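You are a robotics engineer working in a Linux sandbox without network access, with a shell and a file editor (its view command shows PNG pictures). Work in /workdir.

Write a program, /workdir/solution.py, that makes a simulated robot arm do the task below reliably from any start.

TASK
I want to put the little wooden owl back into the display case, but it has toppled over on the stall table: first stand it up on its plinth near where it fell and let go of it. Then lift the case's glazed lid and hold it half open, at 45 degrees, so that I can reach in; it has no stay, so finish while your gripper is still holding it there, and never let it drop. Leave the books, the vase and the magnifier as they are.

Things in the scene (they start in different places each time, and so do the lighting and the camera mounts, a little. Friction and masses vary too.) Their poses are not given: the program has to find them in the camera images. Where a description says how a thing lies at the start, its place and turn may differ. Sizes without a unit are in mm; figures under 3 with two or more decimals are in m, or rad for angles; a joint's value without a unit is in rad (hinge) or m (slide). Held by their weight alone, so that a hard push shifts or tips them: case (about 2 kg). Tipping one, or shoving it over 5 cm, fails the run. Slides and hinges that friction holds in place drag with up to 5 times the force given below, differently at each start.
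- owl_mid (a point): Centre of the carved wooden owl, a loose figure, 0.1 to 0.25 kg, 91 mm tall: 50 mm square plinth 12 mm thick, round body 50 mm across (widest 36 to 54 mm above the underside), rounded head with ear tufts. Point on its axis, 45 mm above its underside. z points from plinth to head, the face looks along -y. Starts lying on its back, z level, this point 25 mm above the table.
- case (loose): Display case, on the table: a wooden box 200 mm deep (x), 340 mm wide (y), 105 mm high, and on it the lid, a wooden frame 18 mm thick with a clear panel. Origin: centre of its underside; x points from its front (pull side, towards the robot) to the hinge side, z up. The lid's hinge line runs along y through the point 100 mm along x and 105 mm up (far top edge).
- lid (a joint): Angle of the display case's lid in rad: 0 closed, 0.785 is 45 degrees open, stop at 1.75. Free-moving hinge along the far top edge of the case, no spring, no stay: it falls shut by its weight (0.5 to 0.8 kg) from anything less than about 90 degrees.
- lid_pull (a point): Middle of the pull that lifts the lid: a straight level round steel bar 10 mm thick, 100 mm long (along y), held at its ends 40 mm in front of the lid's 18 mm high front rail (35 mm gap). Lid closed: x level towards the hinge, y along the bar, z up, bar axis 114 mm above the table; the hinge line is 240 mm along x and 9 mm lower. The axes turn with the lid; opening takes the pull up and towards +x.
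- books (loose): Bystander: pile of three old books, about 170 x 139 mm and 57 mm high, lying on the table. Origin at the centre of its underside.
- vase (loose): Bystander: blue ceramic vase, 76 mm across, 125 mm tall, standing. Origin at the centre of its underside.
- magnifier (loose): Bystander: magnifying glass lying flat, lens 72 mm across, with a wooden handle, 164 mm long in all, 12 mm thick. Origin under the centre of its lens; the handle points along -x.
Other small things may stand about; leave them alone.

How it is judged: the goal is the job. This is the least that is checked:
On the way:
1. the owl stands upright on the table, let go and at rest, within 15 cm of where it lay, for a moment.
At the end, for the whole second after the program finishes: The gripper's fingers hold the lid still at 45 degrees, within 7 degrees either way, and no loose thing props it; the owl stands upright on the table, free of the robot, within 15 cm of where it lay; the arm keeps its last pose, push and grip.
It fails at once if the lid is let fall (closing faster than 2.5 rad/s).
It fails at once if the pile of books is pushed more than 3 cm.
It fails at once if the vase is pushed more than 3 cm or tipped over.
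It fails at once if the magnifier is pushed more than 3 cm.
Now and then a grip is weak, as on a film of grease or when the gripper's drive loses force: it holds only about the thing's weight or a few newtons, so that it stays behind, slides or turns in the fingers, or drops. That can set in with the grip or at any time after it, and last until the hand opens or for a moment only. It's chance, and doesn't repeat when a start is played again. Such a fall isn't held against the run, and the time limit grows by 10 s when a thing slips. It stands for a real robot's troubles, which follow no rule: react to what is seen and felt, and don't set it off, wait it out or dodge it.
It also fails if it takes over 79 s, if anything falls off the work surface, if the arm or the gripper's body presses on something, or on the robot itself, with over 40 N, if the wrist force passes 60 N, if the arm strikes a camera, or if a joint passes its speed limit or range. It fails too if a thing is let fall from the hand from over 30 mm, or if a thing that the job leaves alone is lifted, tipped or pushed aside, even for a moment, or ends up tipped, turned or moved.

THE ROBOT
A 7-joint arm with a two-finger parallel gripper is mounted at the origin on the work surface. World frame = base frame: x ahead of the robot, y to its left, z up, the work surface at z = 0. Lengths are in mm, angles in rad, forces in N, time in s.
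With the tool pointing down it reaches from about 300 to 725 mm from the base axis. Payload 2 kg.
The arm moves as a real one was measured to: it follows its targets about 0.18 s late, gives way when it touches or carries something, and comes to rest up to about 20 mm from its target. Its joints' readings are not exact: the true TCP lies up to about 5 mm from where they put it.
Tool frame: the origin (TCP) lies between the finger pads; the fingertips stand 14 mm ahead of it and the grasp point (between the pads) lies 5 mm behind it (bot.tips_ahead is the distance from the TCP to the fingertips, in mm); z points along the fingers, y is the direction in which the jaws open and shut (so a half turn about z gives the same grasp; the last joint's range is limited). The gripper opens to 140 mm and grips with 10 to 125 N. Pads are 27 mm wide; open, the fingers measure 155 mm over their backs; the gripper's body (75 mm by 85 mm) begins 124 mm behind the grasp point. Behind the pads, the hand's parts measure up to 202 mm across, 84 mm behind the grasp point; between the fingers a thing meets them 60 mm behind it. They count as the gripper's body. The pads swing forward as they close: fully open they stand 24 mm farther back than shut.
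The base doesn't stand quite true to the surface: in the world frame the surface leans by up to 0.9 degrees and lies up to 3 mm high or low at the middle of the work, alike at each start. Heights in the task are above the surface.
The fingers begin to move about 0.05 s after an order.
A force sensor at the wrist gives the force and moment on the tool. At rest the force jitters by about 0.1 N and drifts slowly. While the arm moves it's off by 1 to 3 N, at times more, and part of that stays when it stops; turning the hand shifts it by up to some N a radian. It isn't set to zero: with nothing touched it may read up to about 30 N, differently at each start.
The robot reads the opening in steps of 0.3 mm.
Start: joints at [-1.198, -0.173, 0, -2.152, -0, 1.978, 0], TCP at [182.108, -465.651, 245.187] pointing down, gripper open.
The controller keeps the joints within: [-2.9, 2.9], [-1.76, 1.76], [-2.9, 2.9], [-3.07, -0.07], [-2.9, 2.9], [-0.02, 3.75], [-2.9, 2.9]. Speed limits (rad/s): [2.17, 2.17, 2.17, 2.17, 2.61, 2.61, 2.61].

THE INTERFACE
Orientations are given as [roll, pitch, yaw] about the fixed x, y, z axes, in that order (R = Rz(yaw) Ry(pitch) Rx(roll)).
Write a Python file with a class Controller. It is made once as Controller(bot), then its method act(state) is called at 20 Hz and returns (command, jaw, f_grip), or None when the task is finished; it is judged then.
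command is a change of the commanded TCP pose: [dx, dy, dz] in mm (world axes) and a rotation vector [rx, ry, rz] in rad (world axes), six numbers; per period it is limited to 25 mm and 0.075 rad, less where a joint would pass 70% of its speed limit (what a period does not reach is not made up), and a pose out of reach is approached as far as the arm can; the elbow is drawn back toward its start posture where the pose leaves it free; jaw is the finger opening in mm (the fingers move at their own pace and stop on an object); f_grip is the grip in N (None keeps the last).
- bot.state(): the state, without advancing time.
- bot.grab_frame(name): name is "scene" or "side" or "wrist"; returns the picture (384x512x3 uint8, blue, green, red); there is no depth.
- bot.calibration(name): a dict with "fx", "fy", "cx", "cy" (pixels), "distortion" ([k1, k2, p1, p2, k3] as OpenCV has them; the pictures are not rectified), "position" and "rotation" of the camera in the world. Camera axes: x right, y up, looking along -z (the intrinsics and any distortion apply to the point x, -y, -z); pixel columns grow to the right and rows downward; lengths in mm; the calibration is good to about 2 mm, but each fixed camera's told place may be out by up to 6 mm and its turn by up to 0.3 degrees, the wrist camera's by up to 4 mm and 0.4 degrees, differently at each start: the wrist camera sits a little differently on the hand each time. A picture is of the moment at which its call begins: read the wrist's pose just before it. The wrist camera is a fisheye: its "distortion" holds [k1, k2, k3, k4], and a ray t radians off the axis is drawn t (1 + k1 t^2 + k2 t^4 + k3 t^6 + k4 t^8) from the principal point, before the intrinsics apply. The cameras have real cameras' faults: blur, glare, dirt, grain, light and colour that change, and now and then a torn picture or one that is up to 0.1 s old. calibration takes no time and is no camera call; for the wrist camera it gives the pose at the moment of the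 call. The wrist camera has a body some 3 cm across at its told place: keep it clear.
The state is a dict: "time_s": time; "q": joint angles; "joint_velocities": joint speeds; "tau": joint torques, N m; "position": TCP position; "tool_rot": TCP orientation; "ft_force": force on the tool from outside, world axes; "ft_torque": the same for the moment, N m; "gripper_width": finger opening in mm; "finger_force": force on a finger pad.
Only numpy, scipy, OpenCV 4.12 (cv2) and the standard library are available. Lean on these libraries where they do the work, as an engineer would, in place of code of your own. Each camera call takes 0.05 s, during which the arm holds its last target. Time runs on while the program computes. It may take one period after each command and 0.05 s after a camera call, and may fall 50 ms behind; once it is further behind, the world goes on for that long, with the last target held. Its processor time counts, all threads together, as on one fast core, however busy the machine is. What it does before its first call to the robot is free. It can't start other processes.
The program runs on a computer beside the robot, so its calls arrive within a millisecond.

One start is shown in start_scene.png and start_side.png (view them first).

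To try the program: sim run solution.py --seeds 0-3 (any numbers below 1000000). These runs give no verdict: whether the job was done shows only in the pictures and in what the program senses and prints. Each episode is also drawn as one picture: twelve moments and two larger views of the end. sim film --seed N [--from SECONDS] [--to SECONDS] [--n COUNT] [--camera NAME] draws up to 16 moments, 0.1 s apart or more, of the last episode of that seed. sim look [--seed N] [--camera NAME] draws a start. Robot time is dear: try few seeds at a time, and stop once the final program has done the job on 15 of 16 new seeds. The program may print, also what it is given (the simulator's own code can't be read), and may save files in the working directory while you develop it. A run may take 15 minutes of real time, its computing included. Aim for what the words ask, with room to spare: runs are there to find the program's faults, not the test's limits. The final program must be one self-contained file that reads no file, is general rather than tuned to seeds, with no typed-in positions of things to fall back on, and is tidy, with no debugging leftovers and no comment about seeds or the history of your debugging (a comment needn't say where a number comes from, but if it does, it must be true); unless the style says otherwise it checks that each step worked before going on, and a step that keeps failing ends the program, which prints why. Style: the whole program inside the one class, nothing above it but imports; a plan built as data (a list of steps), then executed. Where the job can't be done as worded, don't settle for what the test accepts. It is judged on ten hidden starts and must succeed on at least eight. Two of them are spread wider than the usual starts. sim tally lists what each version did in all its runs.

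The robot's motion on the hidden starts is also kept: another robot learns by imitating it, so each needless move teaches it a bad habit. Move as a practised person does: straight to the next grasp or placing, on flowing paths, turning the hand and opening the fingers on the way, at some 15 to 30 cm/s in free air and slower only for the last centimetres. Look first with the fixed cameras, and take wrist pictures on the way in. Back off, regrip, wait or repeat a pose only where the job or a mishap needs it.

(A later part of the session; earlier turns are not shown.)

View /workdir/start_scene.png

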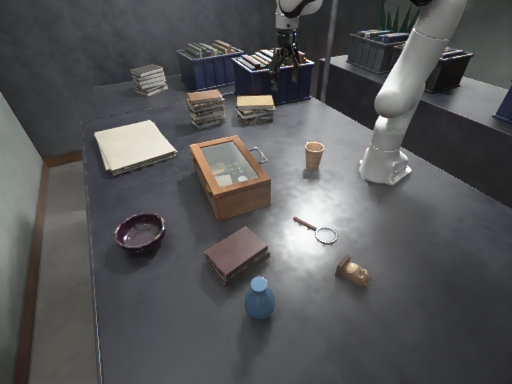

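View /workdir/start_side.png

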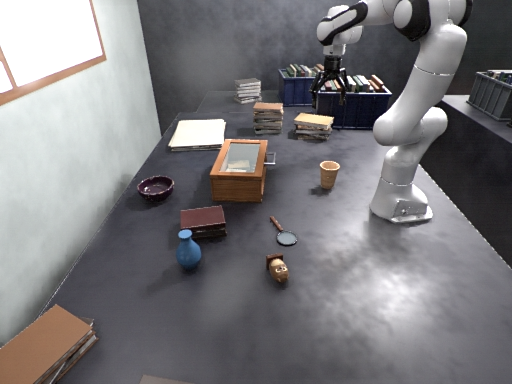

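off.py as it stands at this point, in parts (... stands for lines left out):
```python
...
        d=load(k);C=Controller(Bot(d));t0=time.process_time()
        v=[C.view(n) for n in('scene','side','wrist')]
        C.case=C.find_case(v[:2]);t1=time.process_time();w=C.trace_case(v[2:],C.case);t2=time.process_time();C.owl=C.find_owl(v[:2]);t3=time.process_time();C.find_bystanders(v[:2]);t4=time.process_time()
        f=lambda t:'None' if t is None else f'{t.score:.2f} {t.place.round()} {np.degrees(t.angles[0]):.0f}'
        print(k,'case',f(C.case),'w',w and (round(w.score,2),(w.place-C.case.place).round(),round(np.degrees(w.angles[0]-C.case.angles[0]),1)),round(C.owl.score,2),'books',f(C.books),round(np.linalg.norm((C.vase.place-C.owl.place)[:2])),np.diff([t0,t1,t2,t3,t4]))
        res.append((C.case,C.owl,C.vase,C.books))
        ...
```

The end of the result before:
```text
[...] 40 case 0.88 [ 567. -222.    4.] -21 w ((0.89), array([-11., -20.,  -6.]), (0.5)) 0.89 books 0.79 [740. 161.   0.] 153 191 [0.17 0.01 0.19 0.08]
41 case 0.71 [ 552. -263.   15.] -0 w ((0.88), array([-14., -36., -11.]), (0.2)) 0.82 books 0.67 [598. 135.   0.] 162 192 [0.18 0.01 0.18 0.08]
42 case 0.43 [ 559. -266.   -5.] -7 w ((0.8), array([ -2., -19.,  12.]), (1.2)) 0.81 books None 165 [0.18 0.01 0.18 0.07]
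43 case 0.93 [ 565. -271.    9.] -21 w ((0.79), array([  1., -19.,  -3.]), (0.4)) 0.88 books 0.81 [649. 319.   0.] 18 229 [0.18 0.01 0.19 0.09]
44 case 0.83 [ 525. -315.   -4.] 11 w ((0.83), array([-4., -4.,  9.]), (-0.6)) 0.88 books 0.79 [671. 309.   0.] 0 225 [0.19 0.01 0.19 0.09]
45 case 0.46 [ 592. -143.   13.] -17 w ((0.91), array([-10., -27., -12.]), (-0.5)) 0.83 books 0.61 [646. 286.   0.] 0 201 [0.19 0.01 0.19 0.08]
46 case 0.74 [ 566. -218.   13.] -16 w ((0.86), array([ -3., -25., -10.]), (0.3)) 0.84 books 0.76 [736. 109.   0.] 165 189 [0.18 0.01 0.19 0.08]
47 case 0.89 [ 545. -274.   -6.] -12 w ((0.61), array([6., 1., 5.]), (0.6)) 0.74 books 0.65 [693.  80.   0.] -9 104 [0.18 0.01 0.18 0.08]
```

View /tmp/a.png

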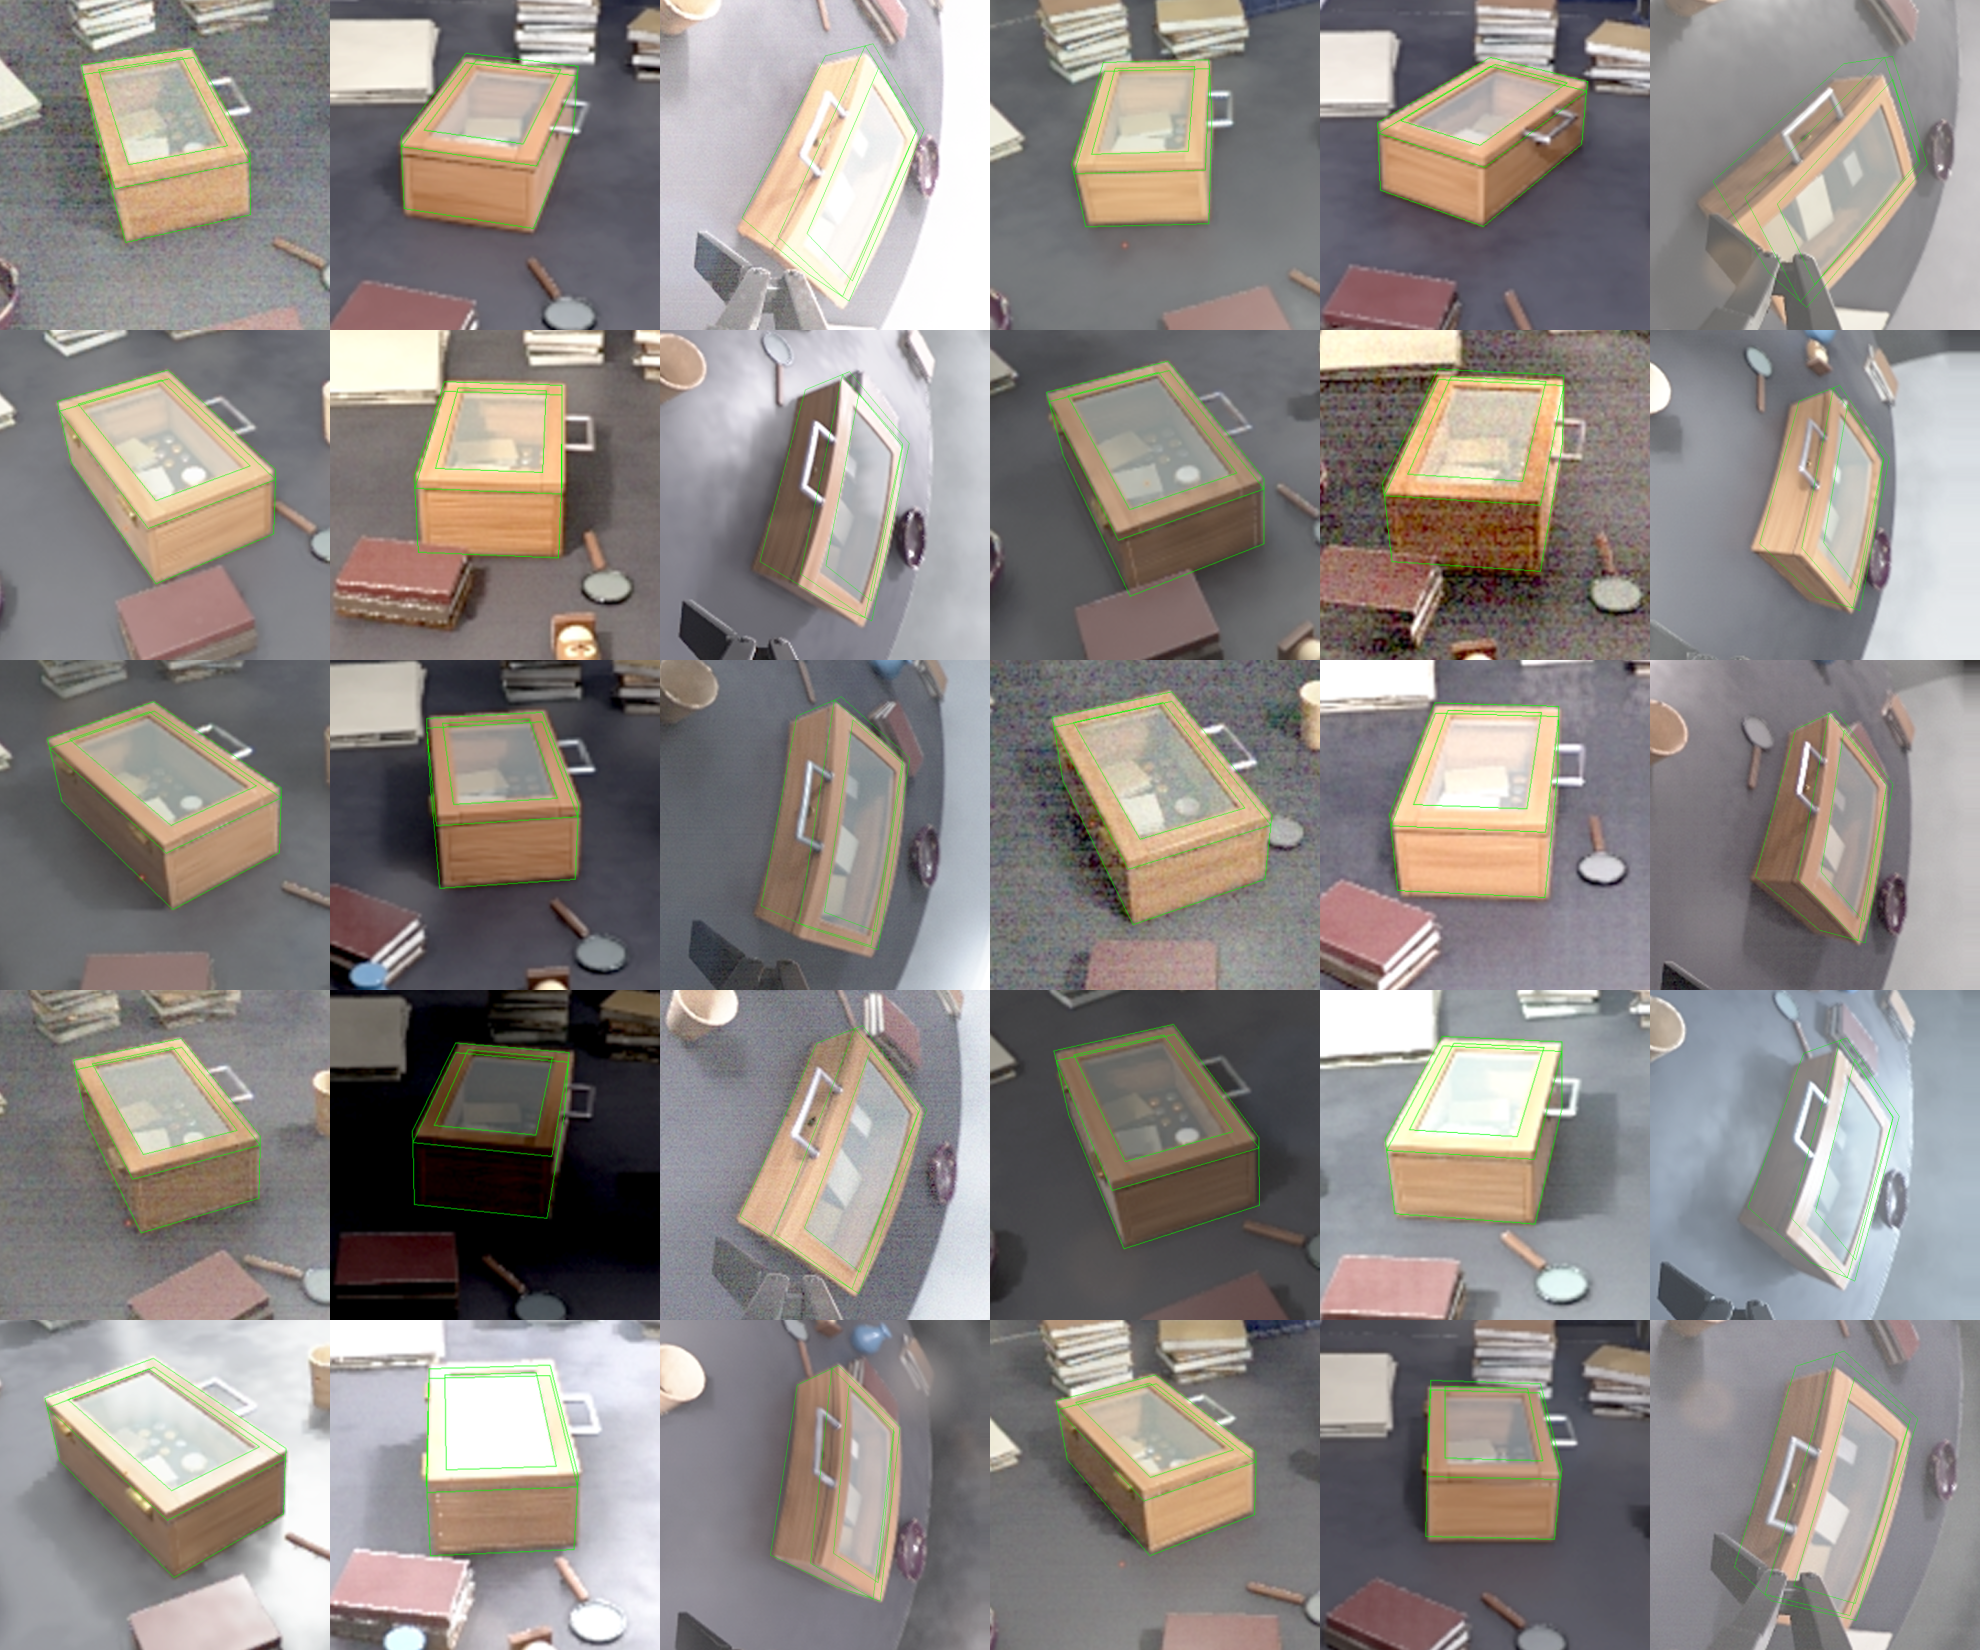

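```bash
cd /workdir; python3 - <<'E'
s=open('solution.py').read()
a=s.index('    def __init__');b=s.index('    # ------------------------------------------------------------------ shapes')
s=s[:a]+'''    def __init__(self, bot):
        cv2.setNumThreads(1)
        self.bot = bot
        self.shapes = self.build_shapes()
        self.state = bot.state()
        self.pose = np.zeros(6)
        self.pose = self.measured_pose()
        self.sent = [(self.state["time_s"], self.pose.copy())]
        self.forces = []
        self.sag = np.zeros(6)
        self.jaw, self.grip = self.state["gripper_width"], self.OWL_GRIP
        self.views = self.owl = self.case = self.vase = self.books = None
        self.owl_home = self.hold = self.route = self.lid_arc = None
        self.program = self.execute(self.build_plan())

    def act(self, state):
        self.state = state
        self.forces.append((state["time_s"], state["ft_force"]))
        return next(self.program, None)

    # ------------------------------------------------------------------ the plan

    def build_plan(self):
        def step(name, run, recover=None, resume=None, done=lambda: False):
            return Record(name=name, run=run, recover=recover, resume=resume or name, done=done, failures=0)

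        return [
            step("survey the table", self.survey),
            step("find the owl", self.locate_owl),
            step("grasp the owl", self.grasp_owl, self.back_off_owl, "find the owl", self.owl_stands),
            step("stand the owl up", self.stand_owl, self.back_off_owl, "find the owl", self.owl_stands),
            step("let go of the owl", self.release_owl, self.back_off_owl, "find the owl", self.owl_stands),
            step("grasp the pull", self.grasp_pull, self.back_off_pull, "grasp the pull"),
            step("lift the lid", self.lift_lid, self.back_off_pull, "grasp the pull"),
        ]

    def execute(self, plan):
        names = [step.name for step in plan]
        index = 0
        while index < len(plan):
            step = plan[index]
            trouble = None if step.done() else (yield from step.run())
            if trouble is None:
                index += 1
                continue
            step.failures += 1
            print(f"{self.state['time_s']:.1f} s: could not {step.name}: {trouble}")
            if step.failures == self.TRIES:
                print(f"Giving up after {self.TRIES} tries to {step.name}.")
                return
            if step.recover is not None:
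                yield from step.recover()
            index = names.index(step.resume)
        print("The owl stands and the lid is held half open.")

    # ------------------------------------------------------------------ steps

    def survey(self):
        yield self.command()
        self.views = [self.view("scene", 2), self.view("side", 2)]
        self.case = None
        self.case = self.find_case(self.views, self.view("wrist"))
        if self.case is None:
            return "the case is not in sight"
        self.vase = self.find(self.views, "vase", self.blobs(self.views, (-1, -1), 50, 80, 2), self.yaws(1), 30, 3)
        self.books = self.find(self.views, "books", self.blobs(self.views, (1, -1), 55, 150, 3),
                               self.yaws(10, np.pi), 40, 6)
        return "the vase is not in sight" if self.vase is None else None

    def locate_owl(self):
        yield self.command()
        views, self.views = self.views or [self.view(name, 2) for name in ("scene", "side", "wrist")], None
        self.owl = self.find_owl(views, self.owl_home)
        if self.owl is None:
            return "the owl is not in sight"
        if self.owl_home is None:
            self.owl_home = self.owl.place
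        return None

    def owl_stands(self):
        return self.owl.angles[1] == 0 and np.linalg.norm((self.owl.place - self.owl_home)[:2]) < 140

    def grasp_owl(self):
        self.hold = self.choose_owl_hold()
        if self.hold is None:
            return "the hand has no room to take it and turn it"
        grasp, first, fits = self.hold.grasp, self.owl, []

        def sight():
            owl = self.refit([self.view("wrist")], "owl", first, 0.16, 20, 1.6)
            if owl.score > 0.45:
                fits.append(np.r_[owl.place - first.place, owl.angles[0] - first.angles[0], 0, 0])
                route.aim = np.median(fits[-3:], axis=0)

        self.jaw, self.grip = self.OWL_JAW, self.OWL_GRIP
        route = self.plan_route(self.travel(self.pose, self.raised(grasp, 150)) + [self.raised(grasp, 70), grasp])
        trouble = yield from self.approach(route, sight, (170, 115, 70, 40))
        if trouble and self.measured_pose()[2] > grasp[2] + 12:
            return trouble
        if trouble:
            self.pose = self.raised(self.pose, 4)
        yield from self.close_jaws()
        if not self.holds(self.OWL_WIDTH, 5):
            return f"the fingers closed to {self.state['gripper_width']:.0f} mm"
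        return None

    def stand_owl(self):
        hold = self.hold
        shift = self.pose - hold.grasp
        route = self.plan_route(self.owl_turn(self.pose, hold.release + shift * [1, 1, 0, 1, 0, 0]), creep=32)

        def lost():
            return None if self.holds(self.OWL_WIDTH, 8) else "it slipped out of the fingers"

        trouble = yield from self.follow(route, lost, until=45)
        if trouble:
            return trouble
        trouble = yield from self.follow(route, lambda: lost() or (self.bump()[2] > 4 and "touch"))
        if not trouble:
            trouble = yield from self.wait(0.4, lambda: lost() or (self.bump()[2] > 4 and "touch"))
        if trouble != "touch":
            return trouble or "it did not meet the table"
        self.pose = np.r_[self.pose[:2], self.measured_pose()[2], self.pose[3:]]
        yield from self.wait(0.15)
        return None

    def release_owl(self):
        place = np.r_[self.measured_pose()[:2], self.OWL_MID]
        yield from self.open_jaws(self.OWL_JAW)
        self.route = self.route_to_pull(self.withdrawal(self.pose))
        views = []
        for name, gone in (("wrist", 150), ("scene", 190), ("side", 230)):
            yield from self.follow(self.route, until=self.route.length - gone)
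            views.append(self.view(name))
        yaw = self.hold.release[3] - self.hold.side * np.pi / 2
        upright = self.fit(views, "owl", [(yaw, 0, self.owl.angles[2])], place, 20, 3)
        fallen = self.fit(views[1:], "owl", self.yaws(8, tip=-np.pi / 2, start=yaw), place * [1, 1, 0] + [0, 0, 25], 45, 4)
        self.debug("stand", upright, fallen)
        if upright.score < max(0.4, fallen.score - 0.05):
            return "it is not standing"
        self.owl = upright
        return None

    def back_off_owl(self):
        self.route = None
        yield from self.open_jaws(self.OWL_JAW)
        above = np.r_[self.owl.place[:2], 190, self.pose[3], 0, 0]
        way = self.withdrawal(self.pose) if self.pose[2] < 120 else [self.pose]
        yield from self.follow(self.plan_route(way + [above]))
        yield from self.wait(0.3)

    def grasp_pull(self):
        route, self.route = self.route or self.route_to_pull([self.pose]), None
        first, fits = self.case, []

        def sight():
            case = self.trace_case([self.view("wrist")], self.case, on_table=False)
            self.debug("case", case)
            if case is not None and case.score > 0.4 and abs(case.place[2]) < 15:
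                fits.append(np.r_[self.bar(case) - self.bar(first), case.angles[0] - first.angles[0], 0, 0])
                route.aim = np.median(fits[-3:], axis=0)
                self.case = case

        self.jaw, self.grip = self.BAR_JAW, self.BAR_GRIP
        trouble = yield from self.approach(route, sight, (170, 120, 80, 50))
        if trouble:
            return trouble
        yield from self.close_jaws()
        if not self.holds(self.BAR_WIDTH, 4):
            return f"the fingers closed to {self.state['gripper_width']:.0f} mm"
        return None

    def lift_lid(self):
        heading = Rotation.from_euler("z", self.case.angles[0])
        spokes = heading.apply(Rotation.from_euler("y", np.linspace(0, self.LID_GOAL, 14)).apply(self.HINGE_TO_BAR))
        self.lid_arc = route = self.plan_route(self.pose + np.c_[spokes - spokes[0], np.zeros((14, 3))], speed=150)
        hinge = self.pose[:3] - spokes[0]

        def give_way():
            """Yields to a push along the lid, so as not to drag the case about."""
            spoke = self.pose[:3] - hinge
            spoke /= np.linalg.norm(spoke)
            force = self.state["ft_force"] - self.free_force
            push = force @ spoke
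            route.aim[:3] += 0.08 * (push - np.clip(push, -3, 3)) * spoke
            if not self.holds(self.BAR_WIDTH, 5):
                return "the pull slipped out of the fingers"
            return "the lid resists" if np.linalg.norm(force) > 35 else None

        trouble = (yield from self.follow(route, give_way)) or (yield from self.wait(0.5, give_way))
        if trouble:
            return trouble
        angle = self.lid_angle([self.view("scene"), self.view("side")])
        self.debug("lid", np.degrees(angle))
        if abs(angle - self.LID_GOAL) > np.radians(8):
            return f"the lid stands at {np.degrees(angle):.0f} degrees"
        return (yield from self.wait(0.1, give_way))

    def back_off_pull(self):
        """Lets go, but shuts the lid first if it is still in the hand."""
        arc, self.lid_arc = self.lid_arc, None
        if arc is not None and self.state["gripper_width"] > self.BAR_WIDTH / 2:
            way_down = list(arc.poses[arc.marks < arc.at][::-4]) + [arc.poses[0]]
            yield from self.follow(self.plan_route([self.pose] + way_down, speed=100))
            yield from self.wait(0.3)
        yield from self.open_jaws(self.BAR_JAW)
        if self.pose[2] < self.LID_TOP + 50:
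            yield from self.follow(self.plan_route([self.pose, self.backed(self.pose, 60)]))

    # ------------------------------------------------------------------ choosing motions

    def turn(self, poses):
        return Rotation.from_euler("ZXY", poses[..., 3:]) * Rotation.from_euler("x", np.pi)

    @staticmethod
    def raised(pose, height):
        return pose + [0, 0, height, 0, 0, 0]

    def backed(self, pose, distance):
        return pose - np.r_[self.turn(pose).apply([0, 0, distance]), 0, 0, 0]

    @staticmethod
    def facing(yaw, place):
        """The same yaw, give or take whole turns, as the last joint can reach it at a place."""
        bearing = np.arctan2(place[1], place[0])
        return bearing + (yaw - bearing + np.pi) % (2 * np.pi) - np.pi

    def travel(self, start, end):
        """Control poses for a way over the things on the table, curving round the robot's base."""
        if np.linalg.norm((end - start)[:2]) < 150:
            return [start, end]
        between = np.linspace(start, end, 4)[1:3]
        radius = np.linalg.norm(between[:, :2], axis=1, keepdims=True)
        between[:, :2] *= np.maximum(radius, 420) / radius
        between[:, 2] = self.TRAVEL_HEIGHT
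        return [start, *between, end]

    def owl_turn(self, grasp, release):
        """Control poses that lift the owl just clear, turn it and lower it a little past the table."""
        def at(share, height):
            pose = grasp + share * (release - grasp)
            return np.r_[pose[:2], height, pose[3:]]

        return [grasp, at(0, 58), at(0.4, 78), at(1, 78), at(1, 64), at(1, release[2] - 14)]

    def withdrawal(self, pose):
        clear = self.raised(self.backed(pose, 45), 40)
        high = np.r_[self.backed(pose, 70)[:2], 190, pose[3], 0, 0.7 * pose[5]]
        return [pose, clear, high]

    def choose_owl_hold(self):
        """How to lean the hand at the owl and where to face it on setting down, or None.

        A quarter turn about the jaws' line stands the owl up, so the hand leans over the head
        to take it, and by the rest of the quarter the other way to set it down.
        """
        holds, poses = [], []
        target = self.owl.place[:2]
        away = target - self.owl_home[:2]
        target = self.owl_home[:2] + away * min(1, 100 / (np.linalg.norm(away) + 1e-9))
        for side, lean, swing in itertools.product((-1, 1), np.radians([14, 20, 26, 32, 38, 45]),
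                                                   np.radians(np.arange(-90, 91, 15))):
            yaw = self.facing(self.owl.angles[0] + side * np.pi / 2, self.owl.place)
            grasp = np.r_[self.owl.place, yaw, 0, side * lean]
            release = np.r_[target, self.OWL_MID, yaw + swing, 0, side * (lean - np.pi / 2)]
            holds.append(Record(side=side, grasp=grasp, release=release))
            halfway = [self.raised(grasp + share * (release - grasp), 35) for share in (0.35, 0.7)]
            poses.append([self.raised(grasp, 110), grasp, *halfway, release, self.withdrawal(release)[1]])
        poses = np.array(poses)
        joints, wrist, strain = self.solve_arm(poses)
        room = self.clearance(poses, wrist).min(1)
        effort = np.linalg.norm(np.diff(joints, axis=1), axis=-1).sum(1)
        effort += 0.3 * np.linalg.norm(joints[:, 0] - self.state["q"], axis=-1)
        cost = effort + 12 * strain.max(1) + (np.maximum(30 - room, 0) / 12) ** 2
        best = int(cost.argmin())
        self.debug("hold", np.degrees(holds[best].grasp[3:]), np.degrees(holds[best].release[3:]), room[best], strain[best].max(), effort[best], joints[best, 1], joints[best, 4])
        return holds[best] if room[best] > -8 and strain[best].max() < 0.6 else None

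    def bar(self, case):
        return case.place + Rotation.from_euler("z", case.angles[0]).apply(self.HINGE + self.HINGE_TO_BAR)

    def route_to_pull(self, way):
        """From above, one finger behind the bar, leaning so that the open lid rests on the other."""
        options = []
        for side, lean in itertools.product((-1, 1), np.radians([16, 12, 8, 4, 0])):
            yaw = self.facing(self.case.angles[0] + side * np.pi / 2, self.bar(self.case))
            options.append(self.backed(np.r_[self.bar(self.case), yaw, -side * lean, 0], -self.BAR_DEPTH))
        options = np.array(options)
        strain = self.solve_arm(options)[2]
        grasp = options[(10 * strain + 0.3 * np.abs(options[:, 3] - way[-1][3]) - np.abs(options[:, 4])).argmin()]
        self.debug("pull", grasp, strain)
        if np.linalg.norm((way[-1] - grasp)[:2]) < 150:
            return self.plan_route(way + [self.backed(grasp, 60), self.backed(grasp, 35), grasp])
        return self.plan_route(way[:-1] + self.travel(way[-1], self.backed(grasp, 115)) + [self.backed(grasp, 55), grasp])

    def solve_arm(self, poses):
        """For hand poses, with the elbow upright: the joints, the wrist's place and the reach's strain."""
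        flat = poses.reshape(-1, 6)
        goal = self.turn(flat)
        ends = flat[:, :3] - goal.apply([0, 0, self.TOOL_LENGTH])
        bearing = np.arctan2(ends[:, 1], ends[:, 0])
        q = np.outer(bearing, [1, 0, 0, 0, 0, 0, 1]) + [0, 0.2, 0, -2.0, 0, 2.2, 0] - np.outer(flat[:, 3], np.eye(7)[6])
        for _ in range(9):
            frame, origin, axes, origins = np.eye(3), np.zeros((len(q), 3)), [], []
            for (a, d, quarters), angle in zip(self.LINKS, q.T):
                frame = frame @ Rotation.from_rotvec([quarters * np.pi / 2, 0, 0]).as_matrix()
                origin = origin + frame @ [a, 0, d]
                frame = frame @ Rotation.from_rotvec(np.outer(angle, [0, 0, 1])).as_matrix()
                axes.append(frame[..., 2])
                origins.append(origin)
            axes, origins = np.stack(axes, 1), np.stack(origins, 1)
            jacobian = np.concatenate([np.cross(axes, origin[:, None] - origins) / 300, axes], -1)
            jacobian[:, 2] = 0
            error = np.c_[(ends - origin) / 300, (goal * Rotation.from_matrix(frame).inv()).as_rotvec()]
            normal = jacobian.transpose(0, 2, 1) @ jacobian + 0.004 * np.eye(6)
            q += np.clip((jacobian @ np.linalg.solve(normal, error[..., None]))[..., 0], -0.5, 0.5)
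        strain = np.maximum(np.maximum(self.JOINT_LOW - q, q - self.JOINT_HIGH), 0).max(1)
        strain += 5 * np.linalg.norm(error, axis=1)
        shape = poses.shape[:-1]
        return q.reshape(shape + (7,)), origins[:, 5].reshape(shape + (3,)), strain.reshape(shape)

    def clearance(self, poses, wrist):
        """For hand poses near the owl, the least gap between hand or wrist and anything else."""
        flat, balls = poses.reshape(-1, 6), self.hand_balls(self.OWL_JAW)
        points = balls[:, :3] @ self.turn(flat).as_matrix().transpose(0, 2, 1) + flat[:, None, :3]
        points = np.concatenate([points, wrist.reshape(-1, 1, 3)], 1)
        radii = np.r_[balls[:, 3], 65]
        gaps = [self.box_distance(points, self.case, (110, 175, self.LID_TOP))]
        gaps += [np.linalg.norm(points - self.vase.place - [0, 0, z], axis=-1) - r
                 for z, r in ((20, 34), (45, 38), (75, 30), (100, 18), (120, 22))]
        if self.books is not None:
            gaps.append(self.box_distance(points, self.books, (90, 85, 57)))
        # Further from the owl the hand keeps above whatever else may stand about.
        out = np.linalg.norm(points[..., :2] - flat[:, None, :2], axis=-1)
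        gaps.append(points[..., 2] - np.interp(out, [60, 120, 340], [-30, 0, 80]))
        return (np.min(gaps, 0) - radii).min(1).reshape(poses.shape[:-1])

    # ------------------------------------------------------------------ moving

    def measured_pose(self):
        turn = Rotation.from_euler("xyz", self.state["tool_rot"]) * Rotation.from_euler("x", np.pi)
        pose = np.r_[self.state["position"], turn.as_euler("ZXY")]
        pose[3] = self.pose[3] + (pose[3] - self.pose[3] + np.pi) % (2 * np.pi) - np.pi
        return pose

    def command(self, trim=0.0):
        """The order that takes the arm to self.pose. Trim is how fast its sag is learned and made up."""
        now = self.state["time_s"]
        times, poses = map(np.array, zip(*self.sent[-12:]))
        expected = np.array([np.interp(now - self.ARM_LAGS, times, column).mean() for column in poses.T])
        limit = np.array([25, 25, 25, 0.08, 0.08, 0.08])
        self.sag += trim * (np.clip(expected - self.measured_pose(), -limit, limit) - self.sag)
        last = poses[-1]
        change = self.pose + self.sag - last
        change /= max(1, np.linalg.norm(change[:3]) / 24, np.linalg.norm(change[3:]) / 0.07)
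        self.sent.append((now, last + change))
        spin = (self.turn(last + change) * self.turn(last).inv()).as_rotvec()
        return np.r_[change[:3], spin], self.jaw, self.grip

    def plan_route(self, controls, speed=None, creep=0.0):
        """A smooth way by control poses, measured so that neither hand nor joints go too fast."""
        degree = min(2, len(controls) - 1)
        knots = np.r_[[0] * degree, np.linspace(0, 1, len(controls) - degree + 1), [1] * degree]
        poses = BSpline(knots, np.array(controls), degree)(np.linspace(0, 1, 70))
        moves, joints = np.diff(poses, axis=0), self.solve_arm(poses)[0]
        lengths = np.max([np.linalg.norm(moves[:, :3], axis=1),
                          np.linalg.norm(moves[:, 3:], axis=1) * self.SPEED / self.TURN_RATE,
                          np.abs(np.diff(joints, axis=0)).max(1) * self.SPEED / self.JOINT_RATE], 0)
        marks = np.r_[0, np.cumsum(lengths + 1e-6)]
        return Record(poses=poses, marks=marks, length=marks[-1], top_speed=speed or self.SPEED, creep=creep,
                      at=0.0, speed=0.0, aim=np.zeros(6), offset=np.zeros(6))

    def follow(self, route, watch=lambda: None, until=0.0):
        """Moves along a route until so much of it is left, or until watch() names a trouble.

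        The route is drawn over smoothly by route.aim, which may be set on the way.
        """
        while route.length - route.at > until:
            self.state = self.bot.state()
            period = np.clip(self.state["time_s"] - self.sent[-1][0], 0.05, 0.1)
            braking = np.sqrt(2 * self.BRAKE * max(route.length - route.at - route.creep - 0.5 * route.speed * period, 0))
            route.speed = min(route.speed + self.ACCEL * period, route.top_speed, max(braking, self.CREEP))
            route.at = min(route.at + route.speed * period, route.length)
            route.offset += 0.45 * (route.aim - route.offset)
            self.pose = np.array([np.interp(route.at, route.marks, column) for column in route.poses.T]) + route.offset
            yield self.command(trim=0.2)
            trouble = watch()
            if trouble:
                return trouble
        return None

    def wait(self, seconds, watch=lambda: None, trim=0.0):
        for _ in range(round(seconds * 20)):
            yield self.command(trim)
            trouble = watch()
            if trouble:
                return trouble
        return None

    def approach(self, route, sight, marks):
        """Follows a route to a grasp, sighting the thing at some marks and stopping at a touch."""
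        def touched():
            return "the fingers met something" if np.linalg.norm(self.bump()) > 8 else None

        for mark in marks:
            trouble = yield from self.follow(route, touched if mark < 100 else lambda: None, until=mark)
            if trouble:
                break
            sight()
            yield from self.follow(route, until=max(route.length - route.at - 1, 0))
        else:
            trouble = yield from self.follow(route, touched)
        for _ in range(20):
            if trouble or np.linalg.norm((self.measured_pose() - self.pose)[:3]) < 3:
                break
            trouble = yield from self.wait(0.05, touched, trim=0.25)
        if trouble:
            self.pose = np.r_[self.measured_pose()[:3], self.pose[3:]]
        return trouble

    def bump(self):
        """The force that has come up on the hand in the last half second."""
        now = self.state["time_s"]
        before = [force for time, force in self.forces[-16:] if time < now - 0.3] or [self.forces[-1][1]]
        return self.state["ft_force"] - np.median(before, axis=0)

    def close_jaws(self):
        self.free_force = self.state["ft_force"]
        self.jaw = 0.0
        yield from self.wait(0.2)
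        for _ in range(20):
            width = self.state["gripper_width"]
            yield self.command()
            if abs(self.state["gripper_width"] - width) < 0.5 and (width < 2 or self.state["finger_force"] > 0.5 * self.grip):
                return

    def open_jaws(self, width):
        self.jaw = width
        yield from self.wait(0.8, lambda: self.state["gripper_width"] > width - 8)

    def holds(self, width, tolerance):
        return abs(self.state["gripper_width"] - width) < tolerance

    def debug(self, *a):
        pass

'''+s[b:]
s=s[:s.index('    # STEPS')].rstrip()+'\n'
s=s.replace("    ARM_DELAY, ARM_SMOOTHING = 0.15, 0.08\n","    CREEP = 35.0\n    ARM_LAGS = np.array([0.18, 0.21, 0.26, 0.35])\n")
a=s.index('    def find_bystanders');b=s.index('    # ------------------------------------------------------------------ geometry')
s=s[:a]+'''    def lid_angle(self, views):
        angles = np.radians(np.arange(0, 73, 3))
        turns = Rotation.from_euler("z", np.full(len(angles), self.case.angles[0]))
        places = self.case.place + self.grid(np.arange(-8, 9, 4), np.arange(-8, 9, 4), 0)
        return angles[self.match(views, [self.case_shape(angle) for angle in angles], turns, places, 5)[1]]

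'''+s[b:]
s=s.replace("def find_case(self, views):","def find_case(self, views, wrist):")
s=s.replace("return self.trace_case(views, case) or case","return self.trace_case(views + [wrist], case, on_table=True) or case")
s=s.replace("def trace_case(self, views, case):","def trace_case(self, views, case, on_table):")
s=s.replace("as_matrix().T + pose[:3]","as_matrix().T + pose[:3] * [1, 1, not on_table]")
s=s.replace("4 if near is None else 2","7 if near is None else 2")
s=s.replace("view.colours = cv2.merge([(red - green) / total, (green - blue) / total, warm * green / 255])","ratios = [np.clip(difference / total, -0.16, 0.16) for difference in (red - green, green - blue)]\n        view.colours = cv2.merge(ratios + [warm * green / 255])")
open('solution.py','w').write(s)
E
cat > off2.py <<'E'
from off import *
def run(g):
    try:
        while True: next(g)
    except StopIteration as e: return e.value
f=lambda t:'None' if t is None else f'{t.score:.2f} {t.place.round()} {np.degrees(t.angles[0]):.0f}'
for k in range(48):
    d=load(k);C=Controller(Bot(d));t0=time.process_time()
    out=[];C.debug=lambda *a:out.append(a)
    r=run(C.survey()),run(C.locate_owl());t1=time.process_time();h=C.choose_owl_hold();t2=time.process_time();C.route_to_pull(C.withdrawal(h.release));t3=time.process_time()
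    o=out[0]
    print(k,f(C.case),'|',f(C.owl),C.books is not None,o[1][[0,2]].round(),o[2][0].round(),'room %.0f strain %.2f eff %.1f'%o[3:6],o[6],o[7],np.degrees(out[1][1][3:5]).round(),np.diff([t0,t1,t2,t3]))
E
python3 off2.py
```

```text
0 0.62 [ 556. -280.    0.] -10 | 0.83 [426. 380.  25.] 31 True [121.  38.] 121.0 room 41 strain 0.00 eff 4.1 [ 1.02  0.58  0.   -1.8  -0.63  1.95 -0.72] [ 0.31  0.5   0.   -2.01  1.    1.98 -2.47] [ 80. -16.] [0.65 0.06 0.01]
1 0.63 [ 518. -333.    0.] -30 | 0.89 [498. 392.  25.] -4 True [-94. -26.] -64.0 room 27 strain 0.00 eff 4.8 [ 0.81  0.82  0.   -1.29 -0.29  1.75  2.55] [ 0.21  0.76  0.   -1.71  1.1   1.78  0.67] [-120.   16.] [0.63 0.06 0.01]
2 0.72 [ 559. -193.    0.] 0 | 0.82 [440. 220.  25.] 8 True [98. 45.] 113.0 room 40 strain 0.00 eff 4.3 [ 0.82  0.55  0.   -1.91 -0.61  1.84 -0.54] [ 0.06  0.34  0.   -2.21  0.84  2.04 -2.51] [ 90. -16.] [0.63 0.06 0.01]
3 0.58 [ 613. -110.    0.] -5 | 0.70 [593. 298.  25.] 14 True [-76. -20.] -136.0 room 19 strain 0.07 eff 5.4 [ 0.61  0.66  0.   -1.58 -0.38  2.08  2.14] [ 0.28  0.43  0.   -2.43  2.57  2.17  0.16] [-95.  16.] [0.64 0.06 0.01]
4 0.60 [ 537. -232.    0.] 9 | 0.88 [466. 250.  25.] 4 True [94. 32.] 109.0 room 41 strain 0.00 eff 4.2 [ 0.73  0.49  0.   -1.89 -0.47  1.98 -0.63] [ 0.01  0.51  0.   -2.07  1.    1.88 -2.58] [ 99. -12.] [0.64 0.06 0.01]
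5 0.77 [ 567. -105.   -0.] -4 | 0.81 [360. 347.  25.] 10 True [100.  38.] 130.0 room 41 strain 0.00 eff 4.5 [ 1.03  0.56  0.   -1.81 -0.44  1.82 -0.5 ] [ 0.31  0.44  0.   -2.12  0.88  1.92 -2.57] [ 86. -16.] [0.64 0.06 0.01]
6 0.80 [ 509. -262.    0.] -6 | 0.80 [466. 408.  25.] 14 True [104.  38.] 119.0 room 29 strain 0.00 eff 4.3 [ 0.97  0.86  0.   -1.3  -0.49  1.67 -0.68] [ 0.33  0.6   0.   -1.85  1.    1.96 -2.39] [ 84. -16.] [0.62 0.06 0.01]
7 0.67 [ 581. -184.    0.] -6 | 0.86 [519. 304.  25.] 45 True [-45. -26.] -105.0 room 20 strain 0.00 eff 4.5 [ 0.71  0.4   0.   -2.07 -0.68  2.38  2.02] [ 0.13  0.4   0.   -2.36  1.76  2.13  0.42] [-96.  16.] [0.62 0.06 0.01]
8 0.67 [ 570. -131.    0.] 6 | 0.80 [502. 298.  25.] 27 True [117.  45.] 117.0 room 32 strain 0.00 eff 3.9 [ 0.88  0.64  0.   -1.76 -0.75  1.9  -0.71] [ 0.18  0.52  0.   -1.91  0.84  1.99 -2.38] [ 96. -16.] [0.61 0.06 0.01]
9 0.67 [ 509. -327.    0.] 4 | 0.87 [380. 318.  25.] 59 True [-31. -20.] -76.0 room 29 strain 0.00 eff 4.3 [ 0.83  0.13  0.   -2.47 -0.66  2.56  1.93] [ 0.07  0.49  0.   -2.32  1.29  1.84  0.34] [-86.  16.] [0.61 0.06 0.01]
10 0.63 [ 520. -283.    0.] -13 | 0.86 [500. 430.  25.] 12 True [-78. -26.] -108.0 room 19 strain 0.00 eff 5.4 [ 0.87  0.83  0.   -1.3  -0.36  1.81  2.38] [ 0.45  0.42  0.   -2.32  2.12  2.27  0.38] [-103.   16.] [0.61 0.06 0.01]
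11 0.65 [ 530. -276.    0.] -15 | 0.86 [576. 338.  25.] 59 True [149.  45.] 104.0 room 20 strain 0.00 eff 3.9 [ 0.8   0.54  0.   -1.96 -1.17  2.3  -0.89] [ 0.22  0.61  0.   -1.77  0.95  2.09 -2.23] [ 75. -16.] [0.62 0.06 0.01]
12 0.59 [ 546. -223.    0.] -22 | 0.87 [565. 280.  25.] 45 True [135.  38.] 105.0 room 40 strain 0.00 eff 3.8 [ 0.72  0.5   0.   -1.97 -0.93  2.27 -0.94] [ 0.08  0.63  0.   -1.8   0.99  1.95 -2.38] [ 68. -16.] [0.62 0.06 0.01]
13 0.77 [ 596. -217.    0.] 6 | 0.86 [422. 206.  25.] 14 True [104.  45.] 119.0 room 40 strain 0.00 eff 4.3 [ 0.84  0.45  0.   -2.08 -0.68  1.93 -0.54] [ 0.04  0.35  0.   -2.19  0.75  1.98 -2.55] [ 96. -16.] [0.62 0.05 0.01]
14 0.84 [ 620. -126.    0.] 19 | 0.92 [472. 297.  25.] 35 True [125.  45.] 110.0 room 32 strain 0.00 eff 4.0 [ 0.93  0.52  0.   -1.96 -0.83  2.01 -0.69] [ 0.2   0.4   0.   -2.12  0.95  2.11 -2.4 ] [109. -12.] [0.61 0.06 0.01]
15 0.66 [616. -59.   0.] -0 | 0.89 [467. 278.  25.] 41 True [-49. -45.] -49.0 room 36 strain 0.00 eff 4.4 [ 0.91  0.43  0.   -2.13 -0.94  2.11  2.46] [ 0.18  0.56  0.   -1.83  0.68  1.85  0.65] [-90.  16.] [0.64 0.06 0.01]
16 0.65 [ 531. -247.    0.] -8 | 0.87 [448. 429.  25.] 45 True [135.  45.] 105.0 room 32 strain 0.00 eff 4.1 [ 1.1   0.68  0.   -1.7  -0.81  1.94 -0.78] [ 0.47  0.4   0.   -2.12  1.18  2.3  -2.29] [ 82. -16.] [0.63 0.06 0.01]
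17 0.64 [ 541. -288.    0.] -7 | 0.83 [482. 363.  25.] 59 True [149.  38.] 119.0 room 38 strain 0.00 eff 4.0 [ 0.9   0.42  0.   -2.11 -1.    2.33 -0.92] [ 0.25  0.61  0.   -1.83  0.94  1.91 -2.42] [ 83. -16.] [0.63 0.06 0.01]
18 0.56 [ 520. -336.    0.] -13 | 0.85 [586. 340.  25.] -12 True [-102.  -20.] -102.0 room -0 strain 0.05 eff 5.2 [ 0.63  0.88  0.   -1.17 -0.24  1.78  2.49] [ 0.13  0.61  0.   -2.08  1.72  2.03  0.47] [-103.   16.] [0.62 0.06 0.01]
19 0.66 [ 493. -331.    0.] -34 | 0.86 [444. 250.  25.] -12 True [78. 38.] 108.0 room 41 strain 0.00 eff 4.6 [ 0.74  0.63  0.   -1.68 -0.37  1.74 -0.45] [ 0.06  0.39  0.   -2.21  1.    2.   -2.55] [ 56. -16.] [0.61 0.05 0.01]
20 0.67 [ 565. -258.    0.] -24 | 0.92 [368. 264.  25.] 27 True [117.  45.] 117.0 room 40 strain 0.00 eff 4.4 [ 1.03  0.4   0.   -2.16 -0.7   1.96 -0.52] [ 0.18  0.21  0.   -2.4   0.91  2.11 -2.54] [ 66. -16.] [0.63 0.05 0.01]
21 0.80 [ 516. -230.    0.] 6 | 0.82 [358. 262.  25.] 45 True [135.  45.] 120.0 room 40 strain 0.00 eff 4.5 [ 1.08  0.25  0.   -2.41 -0.93  2.13 -0.55] [ 0.18  0.22  0.   -2.39  0.87  2.08 -2.56] [ 96. -12.] [0.64 0.06 0.01]
22 0.69 [ 530. -153.    0.] 9 | 0.75 [466. 266.  25.] 37 True [127.  45.] 97.0 room 24 strain 0.00 eff 4.2 [ 0.89  0.44  0.   -2.11 -0.9   2.08 -0.67] [ 0.16  0.28  0.   -2.31  1.11  2.23 -2.42] [ 99. -16.] [0.64 0.06 0.01]
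23 0.43 [ 554. -242.    0.] -11 | 0.87 [468. 242.  25.] 0 True [90. 32.] 105.0 room 41 strain 0.00 eff 4.3 [ 0.71  0.51  0.   -1.87 -0.45  1.95 -0.6 ] [-0.02  0.48  0.   -2.12  1.05  1.91 -2.59] [ 79. -16.] [0.66 0.06 0.01]
24 0.85 [ 590. -307.   -0.] -10 | 0.88 [584. 300.  25.] 22 True [113.  45.] 98.0 room 27 strain 0.00 eff 3.8 [ 0.79  0.84  0.   -1.41 -0.73  1.8  -0.83] [ 0.17  0.55  0.   -1.87  1.01  2.16 -2.24] [ 80. -16.] [0.67 0.06 0.01]
25 0.61 [612. -64.   0.] -2 | 0.90 [373. 378.  25.] 18 True [108.  32.] 123.0 room 40 strain 0.00 eff 4.4 [ 1.02  0.52  0.   -1.86 -0.45  1.95 -0.61] [ 0.3   0.49  0.   -2.1   1.04  1.91 -2.58] [ 88. -16.] [0.65 0.06 0.01]
26 0.63 [ 454. -368.    0.] -11 | 0.85 [528. 214.  25.] 41 True [131.  45.] 101.0 room 9 strain 0.00 eff 4.1 [ 0.73  0.42  0.   -2.15 -1.07  2.2  -0.73] [ 0.03  0.43  0.   -2.06  0.93  2.09 -2.39] [ 79. -16.] [0.63 0.06 0.01]
27 0.51 [ 543. -257.    0.] -10 | 0.70 [578. 311.  25.] 37 True [127.  45.] 112.0 room 3 strain 0.00 eff 3.7 [ 0.81  0.69  0.   -1.69 -0.88  2.01 -0.86] [ 0.17  0.68  0.   -1.65  0.84  1.96 -2.27] [ 80. -16.] [0.64 0.06 0.01]
28 0.63 [ 474. -315.    0.] 2 | 0.81 [492. 220.  25.] 4 True [-86. -20.] -116.0 room 20 strain 0.00 eff 5.0 [ 0.57  0.37  0.   -2.06 -0.38  2.22  2.34] [-0.08  0.36  0.   -2.57  1.86  1.99  0.21] [-88.  16.] [0.62 0.06 0.01]
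29 0.74 [ 546. -149.    0.] -4 | 0.78 [492. 248.  25.] 41 True [131.  45.] 146.0 room 20 strain 0.00 eff 4.5 [ 0.83  0.42  0.   -2.15 -1.    2.15 -0.7 ] [ 0.17  0.75  0.   -1.49  0.51  1.6  -2.57] [ 86. -12.] [0.65 0.06 0.01]
30 0.80 [ 542. -264.   -0.] 3 | 0.89 [399. 344.  25.] 53 True [-37. -20.] -67.0 room 29 strain 0.00 eff 4.1 [ 0.86  0.22  0.   -2.32 -0.59  2.48  1.98] [ 0.13  0.59  0.   -2.11  1.18  1.78  0.43] [-87.  16.] [0.62 0.05 0.01]
31 0.65 [ 482. -337.    0.] -6 | 0.83 [490. 242.  25.] 49 True [-41. -20.] -86.0 room 29 strain 0.00 eff 4.0 [ 0.58  0.23  0.   -2.32 -0.63  2.55  1.83] [-0.1   0.58  0.   -2.13  1.27  1.82  0.43] [-96.  16.] [0.62 0.06 0.01]
32 0.77 [ 499. -318.    0.] -18 | 0.86 [403. 304.  25.] 37 True [127.  38.] 127.0 room 41 strain 0.00 eff 4.2 [ 0.98  0.36  0.   -2.18 -0.76  2.13 -0.69] [ 0.2   0.47  0.   -2.05  0.84  1.88 -2.56] [ 72. -16.] [0.63 0.06 0.01]
33 0.55 [ 486. -336.    0.] -5 | 0.90 [518. 275.  25.] 14 True [104.  32.] 104.0 room 40 strain 0.00 eff 4.0 [ 0.73  0.57  0.   -1.78 -0.55  2.01 -0.77] [ 0.04  0.58  0.   -1.95  1.07  1.91 -2.51] [ 85. -16.] [0.63 0.06 0.01]
34 0.80 [ 607. -200.    0.] 14 | 0.84 [386. 238.  25.] 14 True [104.  45.] 119.0 room 40 strain 0.00 eff 4.4 [ 0.94  0.45  0.   -2.06 -0.62  1.89 -0.5 ] [ 0.12  0.27  0.   -2.31  0.82  2.04 -2.56] [104. -12.] [0.64 0.06 0.01]
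35 0.81 [ 515. -238.    0.] -5 | 0.88 [386. 350.  25.] 41 True [131.  32.] 131.0 room 31 strain 0.00 eff 4.2 [ 1.01  0.34  0.   -2.16 -0.68  2.2  -0.79] [ 0.25  0.57  0.   -1.96  0.89  1.79 -2.59] [ 85. -16.] [0.64 0.06 0.01]
36 0.77 [ 541. -317.    0.] 5 | 0.78 [528. 350.  25.] 45 True [135.  38.] 120.0 room 31 strain 0.00 eff 3.8 [ 0.86  0.56  0.   -1.87 -0.84  2.17 -0.92] [ 0.21  0.72  0.   -1.63  0.89  1.83 -2.37] [95. -8.] [0.63 0.06 0.01]
37 0.65 [ 500. -328.    0.] 5 | 0.78 [397. 198.  25.] 49 True [-41. -20.] -56.0 room 29 strain 0.00 eff 4.5 [ 0.6  -0.    0.   -2.64 -0.72  2.62  1.95] [-0.11  0.69  0.   -1.91  0.79  1.55  0.4 ] [-85.  16.] [0.64 0.06 0.01]
38 0.58 [ 615. -164.   -0.] 6 | 0.85 [414. 314.  25.] 14 True [104.  32.] 119.0 room 41 strain 0.00 eff 4.3 [ 0.89  0.46  0.   -1.94 -0.49  2.   -0.63] [ 0.15  0.51  0.   -2.07  0.98  1.86 -2.59] [ 96. -16.] [0.64 0.06 0.01]
39 0.74 [ 544. -168.    0.] -7 | 0.90 [556. 282.  25.] 18 True [108.  45.] 108.0 room 29 strain 0.00 eff 3.9 [ 0.79  0.78  0.   -1.51 -0.7   1.8  -0.76] [ 0.13  0.58  0.   -1.82  0.88  2.02 -2.32] [ 83. -16.] [0.65 0.06 0.01]
40 0.67 [ 559. -239.    0.] -21 | 0.89 [447. 408.  25.] 14 True [104.  38.] 119.0 room 29 strain 0.00 eff 4.3 [ 0.99  0.82  0.   -1.36 -0.48  1.69 -0.66] [ 0.35  0.56  0.   -1.92  1.02  1.99 -2.42] [ 69. -16.] [0.61 0.05 0.01]
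41 0.63 [ 544. -292.    0.] -1 | 0.82 [416. 270.  25.] 8 True [98. 38.] 113.0 room 37 strain 0.00 eff 4.4 [ 0.87  0.5   0.   -1.92 -0.51  1.9  -0.55] [ 0.11  0.37  0.   -2.23  0.97  1.99 -2.57] [ 89. -16.] [0.62 0.06 0.01]
42 0.46 [ 562. -277.   -0.] -6 | 0.81 [539. 356.  25.] 41 False [131.  32.] 116.0 room 41 strain 0.00 eff 3.7 [ 0.81  0.58  0.   -1.79 -0.7   2.18 -1.01] [ 0.17  0.78  0.   -1.61  0.99  1.8  -2.4 ] [ 84. -16.] [0.63 0.05 0.01]
43 0.70 [ 568. -284.    0.] -19 | 0.88 [332. 385.  25.] 27 True [117.  38.] 132.0 room 41 strain 0.00 eff 4.4 [ 1.15  0.52  0.   -1.9  -0.53  1.9  -0.58] [ 0.4   0.42  0.   -2.15  0.94  1.96 -2.55] [ 71. -16.] [0.64 0.06 0.01]
44 0.76 [ 527. -313.   -0.] 11 | 0.88 [427. 372.  25.] 8 True [98. 32.] 113.0 room 41 strain 0.00 eff 4.4 [ 0.93  0.65  0.   -1.63 -0.4   1.84 -0.59] [ 0.26  0.5   0.   -2.09  1.14  1.97 -2.55] [101.  -4.] [0.64 0.06 0.01]
45 0.44 [ 584. -170.    0.] -17 | 0.83 [384. 440.  25.] 45 True [135.  38.] 135.0 room 41 strain 0.00 eff 4.0 [ 1.15  0.56  0.   -1.84 -0.69  2.02 -0.78] [ 0.45  0.6   0.   -1.84  0.9   1.88 -2.45] [ 73. -16.] [0.67 0.06 0.01]
46 0.67 [ 566. -242.    0.] -15 | 0.84 [463. 471.  25.] 37 True [127.  45.] 112.0 room 36 strain 0.00 eff 4.0 [ 1.11  0.9   0.   -1.3  -0.7   1.73 -0.82] [ 0.5   0.53  0.   -1.92  1.07  2.21 -2.23] [ 75. -16.] [0.68 0.06 0.01]
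47 0.73 [ 546. -270.    0.] -12 | 0.74 [548. 286.  25.] 22 True [113.  45.] 113.0 room 4 strain 0.00 eff 3.8 [ 0.81  0.73  0.   -1.6  -0.74  1.85 -0.76] [ 0.14  0.6   0.   -1.79  0.84  1.97 -2.33] [ 78. -16.] [0.65 0.06 0.01]
```

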